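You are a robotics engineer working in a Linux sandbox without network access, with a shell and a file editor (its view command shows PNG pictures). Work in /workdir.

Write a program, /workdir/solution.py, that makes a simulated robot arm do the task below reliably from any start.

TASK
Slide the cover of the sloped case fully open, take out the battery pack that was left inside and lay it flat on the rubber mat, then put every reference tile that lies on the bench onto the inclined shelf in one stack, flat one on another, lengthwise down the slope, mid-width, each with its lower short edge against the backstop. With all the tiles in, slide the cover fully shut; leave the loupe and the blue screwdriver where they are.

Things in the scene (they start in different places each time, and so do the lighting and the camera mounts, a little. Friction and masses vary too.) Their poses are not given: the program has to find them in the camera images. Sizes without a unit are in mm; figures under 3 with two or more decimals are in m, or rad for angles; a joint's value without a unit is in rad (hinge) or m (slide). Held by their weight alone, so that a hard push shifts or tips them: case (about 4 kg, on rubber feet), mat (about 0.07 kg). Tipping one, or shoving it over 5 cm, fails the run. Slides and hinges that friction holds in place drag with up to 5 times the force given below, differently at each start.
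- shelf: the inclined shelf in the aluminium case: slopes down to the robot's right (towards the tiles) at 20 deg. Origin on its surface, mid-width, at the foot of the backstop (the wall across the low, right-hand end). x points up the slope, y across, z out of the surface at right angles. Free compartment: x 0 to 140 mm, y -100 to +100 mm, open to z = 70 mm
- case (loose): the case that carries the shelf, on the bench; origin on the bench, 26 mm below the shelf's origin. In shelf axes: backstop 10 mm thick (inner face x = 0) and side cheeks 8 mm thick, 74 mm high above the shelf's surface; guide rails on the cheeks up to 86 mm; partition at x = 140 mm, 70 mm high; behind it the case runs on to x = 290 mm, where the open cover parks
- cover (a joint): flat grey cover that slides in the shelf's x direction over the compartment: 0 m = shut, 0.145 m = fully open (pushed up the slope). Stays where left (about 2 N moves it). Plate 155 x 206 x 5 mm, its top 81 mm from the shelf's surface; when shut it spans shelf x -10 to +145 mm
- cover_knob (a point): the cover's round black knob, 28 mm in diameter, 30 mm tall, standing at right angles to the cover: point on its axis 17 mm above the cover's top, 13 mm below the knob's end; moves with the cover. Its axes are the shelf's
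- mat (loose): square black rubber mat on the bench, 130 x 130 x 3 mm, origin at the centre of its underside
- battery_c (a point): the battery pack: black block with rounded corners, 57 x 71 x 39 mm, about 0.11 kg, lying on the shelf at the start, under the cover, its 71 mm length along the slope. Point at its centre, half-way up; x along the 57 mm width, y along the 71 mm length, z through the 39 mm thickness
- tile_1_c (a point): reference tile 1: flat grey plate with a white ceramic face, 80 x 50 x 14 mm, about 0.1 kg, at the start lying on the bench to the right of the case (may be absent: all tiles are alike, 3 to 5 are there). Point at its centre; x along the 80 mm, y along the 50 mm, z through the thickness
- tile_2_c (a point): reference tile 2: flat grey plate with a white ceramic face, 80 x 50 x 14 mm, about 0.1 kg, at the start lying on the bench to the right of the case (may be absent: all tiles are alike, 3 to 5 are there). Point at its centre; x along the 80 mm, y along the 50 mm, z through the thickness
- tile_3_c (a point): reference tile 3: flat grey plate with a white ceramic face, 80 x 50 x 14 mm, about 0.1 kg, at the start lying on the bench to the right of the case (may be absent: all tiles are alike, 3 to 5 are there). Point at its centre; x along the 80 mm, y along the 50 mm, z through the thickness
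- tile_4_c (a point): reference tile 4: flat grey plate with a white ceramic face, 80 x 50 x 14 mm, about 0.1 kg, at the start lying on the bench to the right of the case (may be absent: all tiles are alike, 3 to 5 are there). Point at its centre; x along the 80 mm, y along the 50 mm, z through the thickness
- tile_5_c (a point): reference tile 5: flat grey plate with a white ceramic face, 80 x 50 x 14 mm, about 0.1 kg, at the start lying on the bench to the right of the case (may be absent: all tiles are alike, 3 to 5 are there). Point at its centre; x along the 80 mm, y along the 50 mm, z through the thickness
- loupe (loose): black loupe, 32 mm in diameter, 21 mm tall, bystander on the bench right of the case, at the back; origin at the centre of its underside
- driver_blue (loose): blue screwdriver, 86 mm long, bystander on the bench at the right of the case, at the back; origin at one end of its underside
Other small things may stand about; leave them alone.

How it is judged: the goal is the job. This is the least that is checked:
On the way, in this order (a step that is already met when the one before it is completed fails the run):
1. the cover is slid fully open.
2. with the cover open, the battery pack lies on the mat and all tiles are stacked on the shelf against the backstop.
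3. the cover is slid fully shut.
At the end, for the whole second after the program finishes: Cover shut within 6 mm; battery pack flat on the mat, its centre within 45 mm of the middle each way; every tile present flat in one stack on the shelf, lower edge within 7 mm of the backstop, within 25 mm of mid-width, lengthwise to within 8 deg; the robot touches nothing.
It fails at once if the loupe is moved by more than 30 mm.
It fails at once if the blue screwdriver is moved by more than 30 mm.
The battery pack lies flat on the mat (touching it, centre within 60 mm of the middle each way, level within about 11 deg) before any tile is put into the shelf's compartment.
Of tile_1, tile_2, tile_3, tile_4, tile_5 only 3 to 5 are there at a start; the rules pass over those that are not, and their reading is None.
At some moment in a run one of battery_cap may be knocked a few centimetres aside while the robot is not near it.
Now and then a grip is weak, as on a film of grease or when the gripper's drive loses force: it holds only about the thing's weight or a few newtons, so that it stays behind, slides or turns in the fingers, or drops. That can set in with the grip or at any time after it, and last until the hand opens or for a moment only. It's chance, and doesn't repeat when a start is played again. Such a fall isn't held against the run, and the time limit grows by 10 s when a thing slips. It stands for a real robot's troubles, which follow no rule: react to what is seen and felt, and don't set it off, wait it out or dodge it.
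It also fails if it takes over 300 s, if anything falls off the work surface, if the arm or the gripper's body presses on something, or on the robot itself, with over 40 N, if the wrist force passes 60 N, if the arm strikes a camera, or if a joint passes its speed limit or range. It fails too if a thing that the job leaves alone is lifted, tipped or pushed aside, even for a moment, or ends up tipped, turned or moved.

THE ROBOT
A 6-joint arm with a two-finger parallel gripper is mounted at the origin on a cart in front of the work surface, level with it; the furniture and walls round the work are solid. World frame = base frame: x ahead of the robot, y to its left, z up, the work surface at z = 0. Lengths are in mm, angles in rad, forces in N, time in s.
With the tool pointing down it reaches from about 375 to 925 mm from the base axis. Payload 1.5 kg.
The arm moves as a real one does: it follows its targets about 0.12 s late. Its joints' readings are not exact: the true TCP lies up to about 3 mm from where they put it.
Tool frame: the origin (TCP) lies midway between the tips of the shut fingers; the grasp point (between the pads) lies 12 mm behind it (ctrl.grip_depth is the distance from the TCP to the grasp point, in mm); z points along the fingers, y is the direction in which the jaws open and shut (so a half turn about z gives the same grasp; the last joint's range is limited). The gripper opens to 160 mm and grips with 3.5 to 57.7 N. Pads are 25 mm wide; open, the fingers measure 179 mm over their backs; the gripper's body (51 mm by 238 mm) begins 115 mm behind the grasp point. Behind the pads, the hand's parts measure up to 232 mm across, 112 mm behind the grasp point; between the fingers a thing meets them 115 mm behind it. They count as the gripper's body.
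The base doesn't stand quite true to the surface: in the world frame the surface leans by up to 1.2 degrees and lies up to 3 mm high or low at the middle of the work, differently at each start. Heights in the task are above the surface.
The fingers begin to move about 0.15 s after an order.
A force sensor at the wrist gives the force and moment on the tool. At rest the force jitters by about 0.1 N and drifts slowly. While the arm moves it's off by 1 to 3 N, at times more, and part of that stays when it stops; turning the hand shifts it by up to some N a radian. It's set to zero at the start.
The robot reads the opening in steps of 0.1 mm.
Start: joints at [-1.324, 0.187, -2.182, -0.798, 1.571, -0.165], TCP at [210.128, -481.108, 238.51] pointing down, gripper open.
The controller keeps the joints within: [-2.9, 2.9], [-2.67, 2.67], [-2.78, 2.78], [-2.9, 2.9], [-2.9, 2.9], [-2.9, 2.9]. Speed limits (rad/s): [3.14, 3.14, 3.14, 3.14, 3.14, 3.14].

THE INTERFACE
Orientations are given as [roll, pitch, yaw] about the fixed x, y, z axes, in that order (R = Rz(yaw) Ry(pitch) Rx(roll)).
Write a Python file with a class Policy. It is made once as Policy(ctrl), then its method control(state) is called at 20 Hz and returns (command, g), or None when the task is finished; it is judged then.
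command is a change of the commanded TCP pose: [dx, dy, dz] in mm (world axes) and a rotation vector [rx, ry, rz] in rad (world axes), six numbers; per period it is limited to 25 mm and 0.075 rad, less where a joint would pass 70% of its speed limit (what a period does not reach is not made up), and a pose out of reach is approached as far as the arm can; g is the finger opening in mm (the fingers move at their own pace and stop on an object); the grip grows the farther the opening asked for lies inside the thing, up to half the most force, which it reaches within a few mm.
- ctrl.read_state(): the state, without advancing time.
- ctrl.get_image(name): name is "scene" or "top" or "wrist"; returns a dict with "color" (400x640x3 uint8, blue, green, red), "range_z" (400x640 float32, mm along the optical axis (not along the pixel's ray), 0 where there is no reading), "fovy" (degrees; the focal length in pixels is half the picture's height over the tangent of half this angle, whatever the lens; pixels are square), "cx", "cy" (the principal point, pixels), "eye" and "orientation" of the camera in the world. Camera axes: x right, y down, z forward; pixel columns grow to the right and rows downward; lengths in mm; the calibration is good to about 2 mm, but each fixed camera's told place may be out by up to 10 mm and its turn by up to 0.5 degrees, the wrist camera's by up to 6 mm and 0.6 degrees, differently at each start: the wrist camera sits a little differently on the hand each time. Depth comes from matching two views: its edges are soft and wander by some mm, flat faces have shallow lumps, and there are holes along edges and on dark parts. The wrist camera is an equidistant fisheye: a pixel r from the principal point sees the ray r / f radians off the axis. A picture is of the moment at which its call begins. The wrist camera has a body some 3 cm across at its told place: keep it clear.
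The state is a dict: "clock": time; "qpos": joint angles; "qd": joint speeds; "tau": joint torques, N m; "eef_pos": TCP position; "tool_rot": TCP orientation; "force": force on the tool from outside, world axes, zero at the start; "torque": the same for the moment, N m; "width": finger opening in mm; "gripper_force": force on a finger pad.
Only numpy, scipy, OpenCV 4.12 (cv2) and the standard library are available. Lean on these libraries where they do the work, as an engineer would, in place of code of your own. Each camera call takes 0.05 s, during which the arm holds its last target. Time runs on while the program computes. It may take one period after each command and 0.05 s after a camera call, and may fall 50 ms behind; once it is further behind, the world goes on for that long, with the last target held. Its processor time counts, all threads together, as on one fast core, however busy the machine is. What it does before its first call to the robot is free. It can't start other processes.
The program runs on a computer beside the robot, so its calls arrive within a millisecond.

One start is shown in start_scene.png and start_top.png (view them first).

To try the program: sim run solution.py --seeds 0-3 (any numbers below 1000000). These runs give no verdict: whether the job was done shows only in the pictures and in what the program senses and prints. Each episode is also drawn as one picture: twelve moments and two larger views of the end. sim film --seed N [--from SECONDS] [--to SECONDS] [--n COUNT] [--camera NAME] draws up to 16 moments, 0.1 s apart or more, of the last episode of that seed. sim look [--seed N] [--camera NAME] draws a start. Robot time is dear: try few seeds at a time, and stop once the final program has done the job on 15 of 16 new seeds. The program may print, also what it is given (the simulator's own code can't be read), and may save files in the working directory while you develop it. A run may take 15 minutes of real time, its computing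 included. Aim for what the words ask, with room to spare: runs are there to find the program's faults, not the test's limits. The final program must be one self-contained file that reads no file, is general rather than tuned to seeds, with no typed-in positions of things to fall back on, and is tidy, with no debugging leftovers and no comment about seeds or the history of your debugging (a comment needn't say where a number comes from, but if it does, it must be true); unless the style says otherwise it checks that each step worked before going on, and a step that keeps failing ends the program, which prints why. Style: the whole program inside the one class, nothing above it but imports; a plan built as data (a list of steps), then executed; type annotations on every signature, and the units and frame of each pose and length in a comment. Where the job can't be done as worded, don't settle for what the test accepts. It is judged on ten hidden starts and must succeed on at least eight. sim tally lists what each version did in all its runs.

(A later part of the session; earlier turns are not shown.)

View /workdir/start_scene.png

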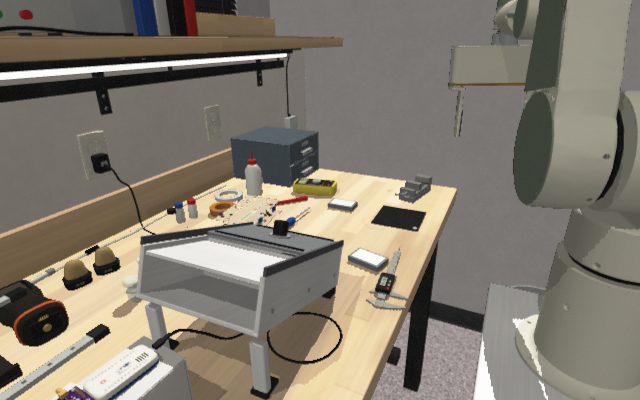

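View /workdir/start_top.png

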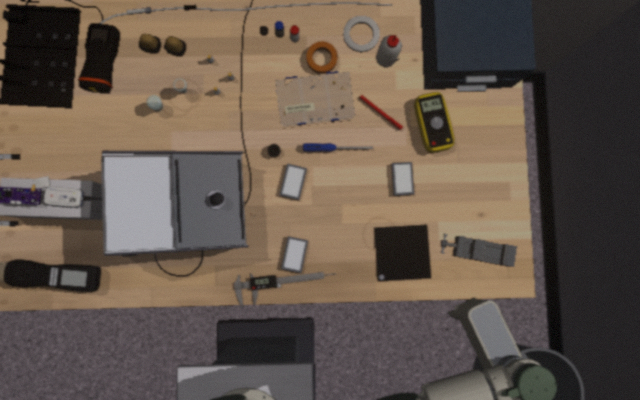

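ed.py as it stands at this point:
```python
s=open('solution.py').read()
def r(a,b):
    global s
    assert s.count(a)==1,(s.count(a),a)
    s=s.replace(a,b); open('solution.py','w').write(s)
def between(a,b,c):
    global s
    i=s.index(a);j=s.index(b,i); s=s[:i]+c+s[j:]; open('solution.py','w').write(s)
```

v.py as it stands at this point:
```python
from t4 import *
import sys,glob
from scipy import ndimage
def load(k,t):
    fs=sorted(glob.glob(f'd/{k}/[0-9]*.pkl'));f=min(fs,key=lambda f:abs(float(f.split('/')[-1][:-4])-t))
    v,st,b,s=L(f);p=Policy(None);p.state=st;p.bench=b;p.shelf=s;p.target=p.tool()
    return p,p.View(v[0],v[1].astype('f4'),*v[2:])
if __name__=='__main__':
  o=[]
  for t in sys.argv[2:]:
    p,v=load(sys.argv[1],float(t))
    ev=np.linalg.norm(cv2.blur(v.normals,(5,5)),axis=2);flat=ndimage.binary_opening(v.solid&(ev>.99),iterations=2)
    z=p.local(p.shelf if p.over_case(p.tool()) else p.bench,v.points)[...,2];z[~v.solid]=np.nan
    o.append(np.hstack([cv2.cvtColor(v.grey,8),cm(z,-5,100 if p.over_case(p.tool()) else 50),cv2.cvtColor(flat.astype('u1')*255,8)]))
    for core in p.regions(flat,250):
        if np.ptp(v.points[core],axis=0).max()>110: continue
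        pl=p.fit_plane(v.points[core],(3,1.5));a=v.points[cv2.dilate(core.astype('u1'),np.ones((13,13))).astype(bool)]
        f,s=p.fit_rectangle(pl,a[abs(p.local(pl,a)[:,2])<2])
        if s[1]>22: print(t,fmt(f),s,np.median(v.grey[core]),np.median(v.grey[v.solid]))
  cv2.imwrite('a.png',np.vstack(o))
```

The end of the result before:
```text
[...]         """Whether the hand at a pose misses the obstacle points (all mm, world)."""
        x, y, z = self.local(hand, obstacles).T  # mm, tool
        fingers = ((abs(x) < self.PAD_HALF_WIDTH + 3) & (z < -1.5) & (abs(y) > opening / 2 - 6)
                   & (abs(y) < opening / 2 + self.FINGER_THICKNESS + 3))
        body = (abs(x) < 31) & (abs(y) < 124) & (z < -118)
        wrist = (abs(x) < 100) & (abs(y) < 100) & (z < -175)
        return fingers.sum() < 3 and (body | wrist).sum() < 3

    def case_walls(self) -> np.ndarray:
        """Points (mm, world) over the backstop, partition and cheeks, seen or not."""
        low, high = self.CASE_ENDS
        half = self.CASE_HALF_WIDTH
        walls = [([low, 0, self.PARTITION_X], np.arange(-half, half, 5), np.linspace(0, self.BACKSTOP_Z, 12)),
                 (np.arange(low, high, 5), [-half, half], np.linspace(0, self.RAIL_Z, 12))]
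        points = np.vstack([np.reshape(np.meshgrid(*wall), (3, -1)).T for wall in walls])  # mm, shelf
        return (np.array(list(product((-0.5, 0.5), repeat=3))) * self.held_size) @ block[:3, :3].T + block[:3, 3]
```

```bash
cd /workdir; python3 - <<'E'
from ed import *
r("from itertools","from contextlib import suppress\nfrom itertools")
r('''self.search(self.BATTERY, [self.mat[:3, 3]])
''','''self.search(self.BATTERY, [self.mat[:3, 3]])
            with suppress(self.Fault):  # a knock can shift the mat; if hidden, it keeps its last pose
                self.mat = self.find_mat(view)
''')
r('''        return (np.array(list(product((-0.5, 0.5), repeat=3))) * self.held_size) @ block''','''        corners = np.array(list(product((-0.5, 0.5), repeat=3))) * self.held_size  # mm, block
        return corners @ block''')
r('''        self.spots[:1] = [tile[:3, 3]]
''','''        self.spots[:1] = [tile[:3, 3]]
''')
r('''            if tidy and count >= len(self.homes):
''','''            if tidy and count >= len(self.homes):
                print(f"{self.state['clock']:.1f} s: all {count} tiles lie in the stack")
''')
E
python3 -c "
from v import *
for k in (432846,411890,438382,425297,414612,406524,404802,389454,393662):
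  p,v=load(k,2.1);a=p.find_mat(v);p,v=load(k,999)
  try: print(k,p.find_mat(v)[:3,3]-a[:3,3])
  except Exception as e: print(k,e)
"; sim run solution.py --seeds 100-105 | grep -v -e 'survey.*done' -e 'calibrate.*done'
```

```text
432846 [-0.2  0.1  0.1]
411890 [-0.   0.1  0.2]
438382 [-0.   0.2  0.1]
425297 [0.4 0.2 0.2]
414612 [0.  0.1 0.2]
406524 [-0.  -0.   0.1]
404802 [-0.   0.6  0.1]
389454 [-0.  -0.1  0.1]
393662 [-0.2  0.1  0.4]
seed 100: ran (127.66 s, 0.86 s of it while the program computed)
  peaks (forces smoothed over 0.04 s; joint_speed as a share of its limit): {'wrist_N': 8.62, 'joint_speed': 0.45}
  printed:
    15.4 s: open the cover: done
    29.5 s: lay the battery on the mat: done
    107.9 s: all 4 tiles lie in the stack
    107.9 s: stack the tiles: done
    110.6 s: check the battery before shutting: done
    123.3 s: shut the cover: done
    126.2 s: check the battery at the end: done
seed 101: ran (162.66 s, 1.21 s of it while the program computed)
  peaks (forces smoothed over 0.04 s; joint_speed as a share of its limit): {'wrist_N': 12.44, 'joint_speed': 0.44}
  printed:
    15.5 s: open the cover: done
    29.8 s: lay the battery on the mat: done
    41.2 s: stack the tiles: try 1: the battery has left the middle of the mat
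    143.0 s: all 5 tiles lie in the stack
    143.0 s: stack the tiles: done
    145.6 s: check the battery before shutting: done
    158.4 s: shut the cover: done
    161.2 s: check the battery at the end: done
seed 102: ran (127.44 s, 0.69 s of it while the program computed)
  peaks (forces smoothed over 0.04 s; joint_speed as a share of its limit): {'wrist_N': 15.89, 'joint_speed': 0.45}
  printed:
    15.7 s: open the cover: done
    29.9 s: lay the battery on the mat: done
    107.7 s: all 4 tiles lie in the stack
    107.7 s: stack the tiles: done
    110.3 s: check the battery before shutting: done
    123.1 s: shut the cover: done
    125.9 s: check the battery at the end: done
seed 103: ran (144.27 s, 1.02 s of it while the program computed)
  peaks (forces smoothed over 0.04 s; joint_speed as a share of its limit): {'wrist_N': 15.42, 'joint_speed': 0.41}
  printed:
    17.2 s: open the cover: done
    31.4 s: lay the battery on the mat: done
    43.1 s: stack the tiles: try 1: the battery has left the middle of the mat
    72.4 s: stack the tiles: try 2: the block slipped out of the fingers
    124.7 s: all 3 tiles lie in the stack
    124.7 s: stack the tiles: done
    127.3 s: check the battery before shutting: done
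    140.0 s: shut the cover: done
    142.8 s: check the battery at the end: done
seed 104: ran (128.74 s, 0.89 s of it while the program computed)
  peaks (forces smoothed over 0.04 s; joint_speed as a share of its limit): {'wrist_N': 11.2, 'joint_speed': 0.44}
  printed:
    15.4 s: open the cover: done
    29.6 s: lay the battery on the mat: done
    108.9 s: all 4 tiles lie in the stack
    108.9 s: stack the tiles: done
    111.5 s: check the battery before shutting: done
    124.4 s: shut the cover: done
    127.3 s: check the battery at the end: done
seed 105: ran (118.59 s, 0.84 s of it while the program computed)
  peaks (forces smoothed over 0.04 s; joint_speed as a share of its limit): {'wrist_N': 14.8, 'joint_speed': 0.39}
  printed:
    15.4 s: open the cover: done
    21.3 s: lay the battery on the mat: try 1: the block slipped out of the fingers
    36.3 s: lay the battery on the mat: done
    98.6 s: all 3 tiles lie in the stack
    98.6 s: stack the tiles: done
    101.3 s: check the battery before shutting: done
    114.2 s: shut the cover: done
    117.1 s: check the battery at the end: done
seed 100 drawn, picture: /workdir/pics/film_37_100.png
seed 101 drawn, picture: /workdir/pics/film_37_101.png
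seed 102 drawn, picture: /workdir/pics/film_37_102.png
seed 103 drawn, picture: /workdir/pics/film_37_103.png
seed 104 drawn, picture: /workdir/pics/film_37_104.png
seed 105 drawn, picture: /workdir/pics/film_37_105.png
6 run
```

```bash
cd /workdir; sim run solution.py --seeds 106-115 | grep -v -e 'survey.*done' -e 'calibrate.*done' -e 'stack the tiles: done' -e drawn -e 'before shutting: done'; for s in $(seq 100 115); do sim look --seed $s --camera top; done | tail -2
```

```text
seed 106: ran (129.87 s, 0.92 s of it while the program computed)
  peaks (forces smoothed over 0.04 s; joint_speed as a share of its limit): {'wrist_N': 11.1, 'joint_speed': 0.42}
  printed:
    15.7 s: open the cover: done
    30.1 s: lay the battery on the mat: done
    57.3 s: stack the tiles: try 1: the battery has left the middle of the mat
    109.9 s: all 3 tiles lie in the stack
    125.5 s: shut the cover: done
    128.4 s: check the battery at the end: done
seed 107: ran (145.02 s, 0.82 s of it while the program computed)
  peaks (forces smoothed over 0.04 s; joint_speed as a share of its limit): {'wrist_N': 12.15, 'joint_speed': 0.44}
  printed:
    15.5 s: open the cover: done
    29.7 s: lay the battery on the mat: done
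    125.2 s: all 5 tiles lie in the stack
    140.7 s: shut the cover: done
    143.6 s: check the battery at the end: done
seed 108: ran (146.71 s, 0.91 s of it while the program computed)
  peaks (forces smoothed over 0.04 s; joint_speed as a share of its limit): {'wrist_N': 17.31, 'joint_speed': 0.44}
  printed:
    16.1 s: open the cover: done
    30.3 s: lay the battery on the mat: done
    41.6 s: stack the tiles: try 1: the battery has left the middle of the mat
    126.3 s: all 4 tiles lie in the stack
    142.4 s: shut the cover: done
    145.3 s: check the battery at the end: done
seed 109: ran (141.52 s, 1.12 s of it while the program computed)
  peaks (forces smoothed over 0.04 s; joint_speed as a share of its limit): {'wrist_N': 15.41, 'joint_speed': 0.43}
  printed:
    16.0 s: open the cover: done
    30.3 s: lay the battery on the mat: done
    39.0 s: stack the tiles: try 1: the block slipped out of the fingers
    121.4 s: all 5 tiles lie in the stack
    137.1 s: shut the cover: done
    140.0 s: check the battery at the end: done
seed 110: ran (153.77 s, 1.32 s of it while the program computed)
  peaks (forces smoothed over 0.04 s; joint_speed as a share of its limit): {'wrist_N': 12.49, 'joint_speed': 0.45}
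  printed:
    15.4 s: open the cover: done
    21.3 s: lay the battery on the mat: try 1: the block slipped out of the fingers
    36.3 s: lay the battery on the mat: done
    47.6 s: stack the tiles: try 1: the battery has left the middle of the mat
    133.9 s: all 4 tiles lie in the stack
    149.5 s: shut the cover: done
    152.3 s: check the battery at the end: done
seed 111: ran (124.09 s, 0.79 s of it while the program computed)
  peaks (forces smoothed over 0.04 s; joint_speed as a share of its limit): {'wrist_N': 9.53, 'joint_speed': 0.45}
  printed:
    15.5 s: open the cover: done
    29.8 s: lay the battery on the mat: done
    39.9 s: stack the tiles: try 1: the block slipped out of the fingers
    104.4 s: all 3 tiles lie in the stack
    119.8 s: shut the cover: done
    122.6 s: check the battery at the end: done
seed 112: ran (138.87 s, 0.88 s of it while the program computed)
  peaks (forces smoothed over 0.04 s; joint_speed as a share of its limit): {'wrist_N': 12.2, 'joint_speed': 0.45}
  printed:
    15.4 s: open the cover: done
    29.6 s: lay the battery on the mat: done
    40.4 s: stack the tiles: try 1: the battery has left the middle of the mat
    68.5 s: stack the tiles: try 2: the block slipped out of the fingers
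    118.8 s: all 3 tiles lie in the stack
    134.5 s: shut the cover: done
    137.4 s: check the battery at the end: done
seed 113: ran (109.97 s, 0.78 s of it while the program computed)
  peaks (forces smoothed over 0.04 s; joint_speed as a share of its limit): {'wrist_N': 11.32, 'joint_speed': 0.45}
  printed:
    15.4 s: open the cover: done
    30.6 s: lay the battery on the mat: done
    55.6 s: stack the tiles: try 1: the block slipped out of the fingers
    90.6 s: all 3 tiles lie in the stack
    105.8 s: shut the cover: done
    108.5 s: check the battery at the end: done
seed 114: ran (150.27 s, 1.47 s of it while the program computed)
  peaks (forces smoothed over 0.04 s; joint_speed as a share of its limit): {'wrist_N': 15.17, 'joint_speed': 0.4}
  printed:
    17.4 s: open the cover: done
    31.7 s: lay the battery on the mat: done
    59.9 s: stack the tiles: try 1: the battery has left the middle of the mat
    130.8 s: all 4 tiles lie in the stack
    146.0 s: shut the cover: done
    148.8 s: check the battery at the end: done
seed 115: ran (134.75 s, 1.0 s of it while the program computed)
  peaks (forces smoothed over 0.04 s; joint_speed as a share of its limit): {'wrist_N': 19.78, 'joint_speed': 0.44}
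  printed:
    16.0 s: open the cover: done
    30.4 s: lay the battery on the mat: done
    114.6 s: all 5 tiles lie in the stack
    130.4 s: shut the cover: done
    133.3 s: check the battery at the end: done
10 run
picture: /workdir/pics/look_15.png
picture: /workdir/pics/look_16.png
```

```bash
cd /workdir; python3 - <<'E'
import cv2,glob,numpy as np
for name,rng in (('a.png',range(100,108)),('b.png',range(108,116))):
    T=[]
    for s in rng:
        e=cv2.imread(glob.glob(f'pics/film_*_{s}.png')[0])[675:,600:]
        b=cv2.imread(f'pics/look_{s-99}.png')
        b=cv2.resize(b,None,fx=450/b.shape[0],fy=450/b.shape[0]);o=(b.shape[1]-600)//2;b=b[:,o:o+600]
        t=np.hstack([b[70:380,60:560],e[70:380,60:560]]).copy();cv2.putText(t,str(s),(5,25),0,.8,(0,0,255),2);T.append(t)
    cv2.imwrite(name,np.vstack([np.hstack(T[i:i+2]) for i in range(0,8,2)]))
E
sim tally | tail -15; python3 -m pyflakes solution.py; sed -n 470,900p solution.py | grep -n -i -e seed -e debug
```

View /workdir/a.png

View /workdir/b.png

```text
version 1, cap.py: 8 runs, on seeds 0-7; peak wrist force 0 N, highest fall 0 mm, largest shift of a thing to be left alone 0 mm
version 2, cap.py: 1 runs, on seeds 4; peak wrist force 65 N, highest fall 0 mm, largest shift of a thing to be left alone 0 mm
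version 3, cap.py: 1 runs, on seeds 4; peak wrist force 1 N, highest fall 0 mm, largest shift of a thing to be left alone 0 mm
version 4, dev.py: 1 runs, on seeds 4; peak wrist force 21 N, highest fall 0 mm, largest shift of a thing to be left alone 0 mm
version 5, dev.py: 1 runs, on seeds 6; peak wrist force 1 N, highest fall 0 mm, largest shift of a thing to be left alone 0 mm
version 6, dev.py: 1 runs, on seeds 6; peak wrist force 12 N, highest fall 0 mm, largest shift of a thing to be left alone 0 mm
version 7, dev.py: 4 runs, on seeds 0-3; peak wrist force 19 N, highest fall 0 mm, largest shift of a thing to be left alone 0 mm
version 8, dev.py: 4 runs, on seeds 1,8-10; peak wrist force 19 N, highest fall 58 mm, largest shift of a thing to be left alone 0 mm
version 9, dev.py: 4 runs, on seeds 11-14; peak wrist force 16 N, highest fall 61 mm, largest shift of a thing to be left alone 11 mm
version 10, dev.py: 4 runs, on seeds 12-13,15-16; peak wrist force 16 N, highest fall 73 mm, largest shift of a thing to be left alone 35 mm
version 11, dev.py: 2 runs, on seeds 3,6; peak wrist force 14 N, highest fall 0 mm, largest shift of a thing to be left alone 0 mm
version 12, solution.py as it stands: 16 runs, on seeds 100-115; peak wrist force 20 N, highest fall 0 mm, largest shift of a thing to be left alone 0 mm
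```

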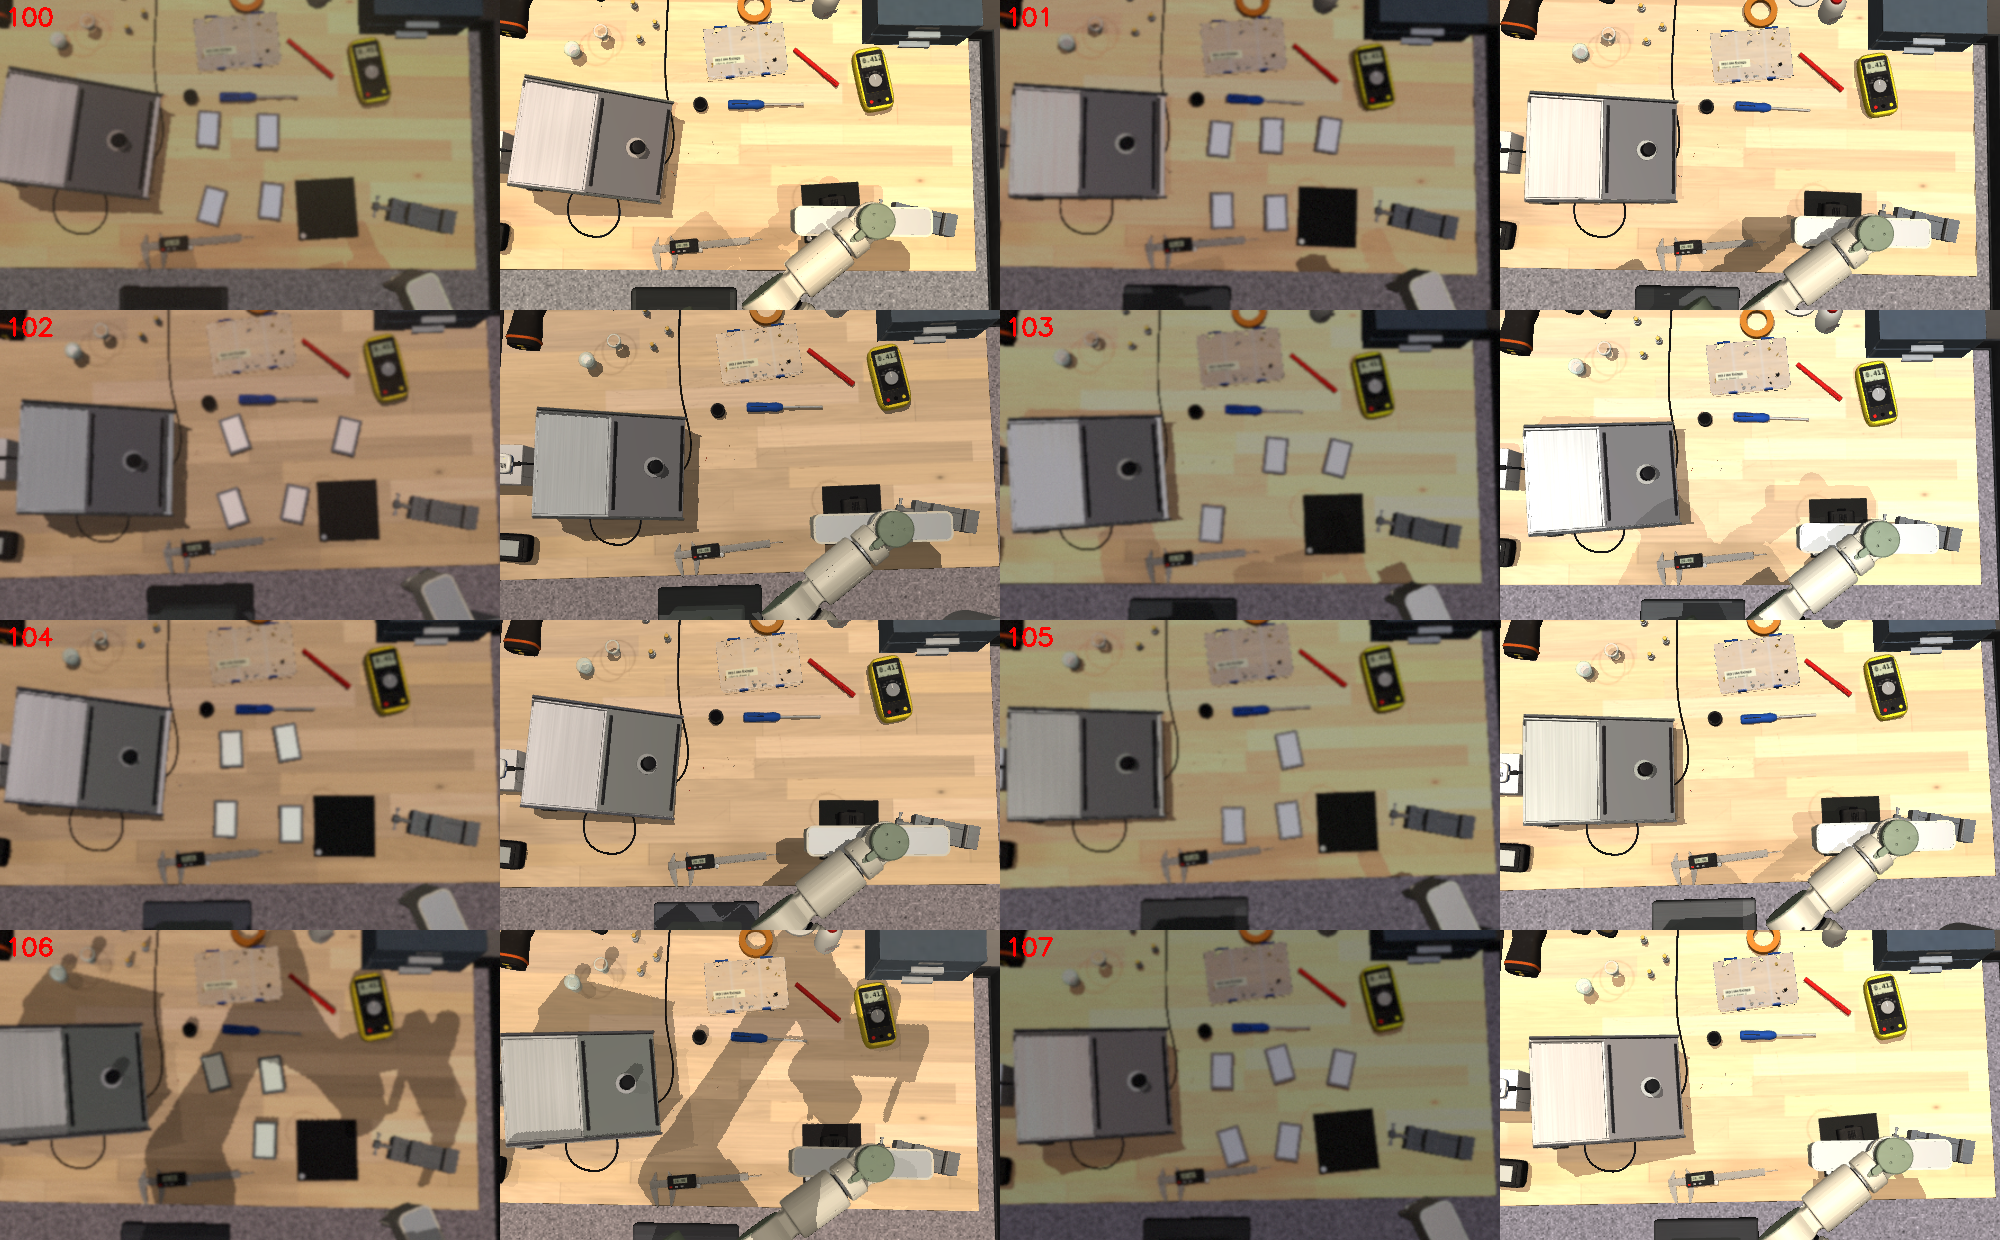

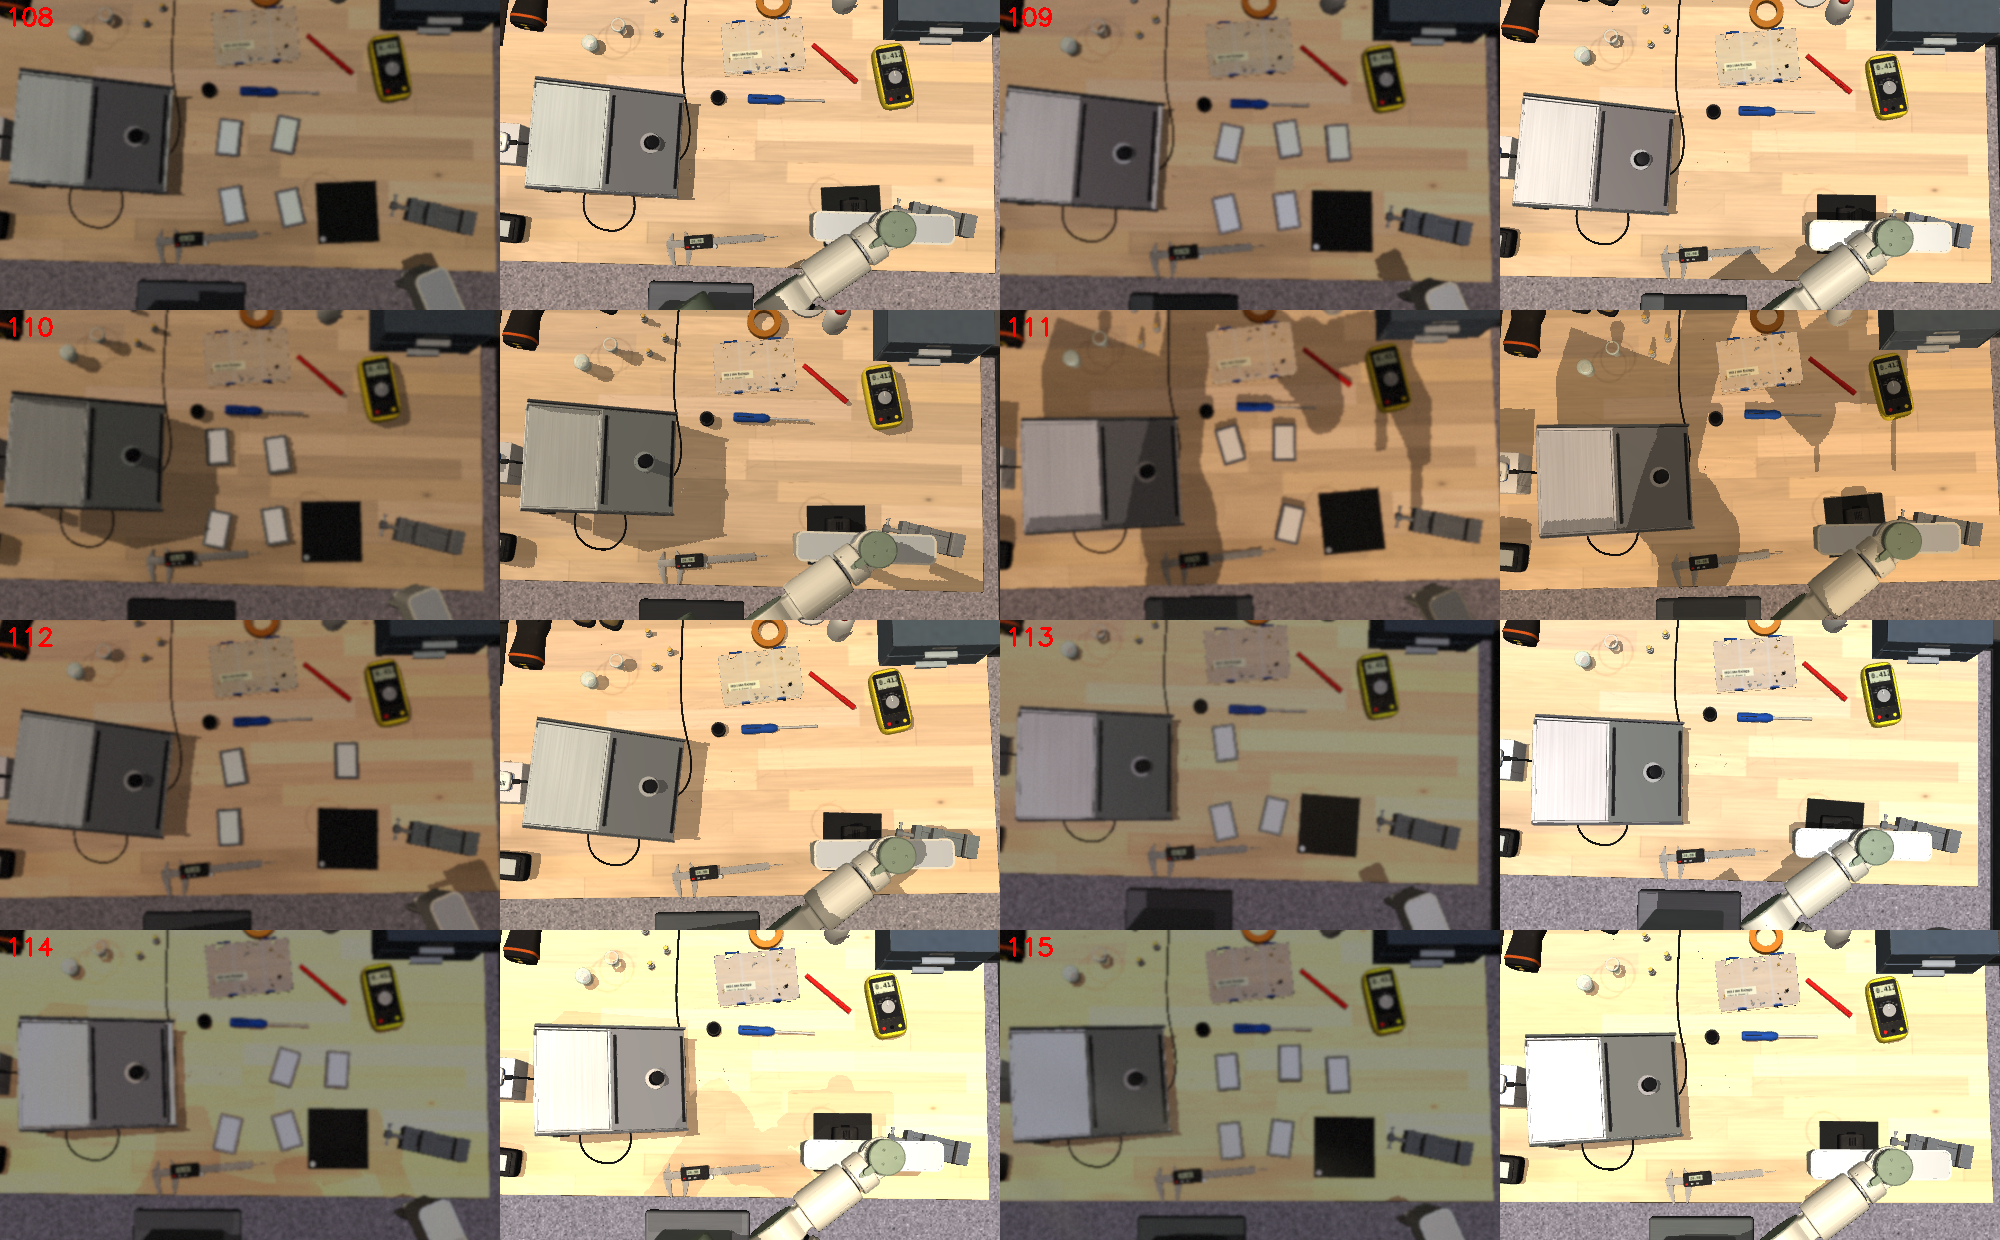

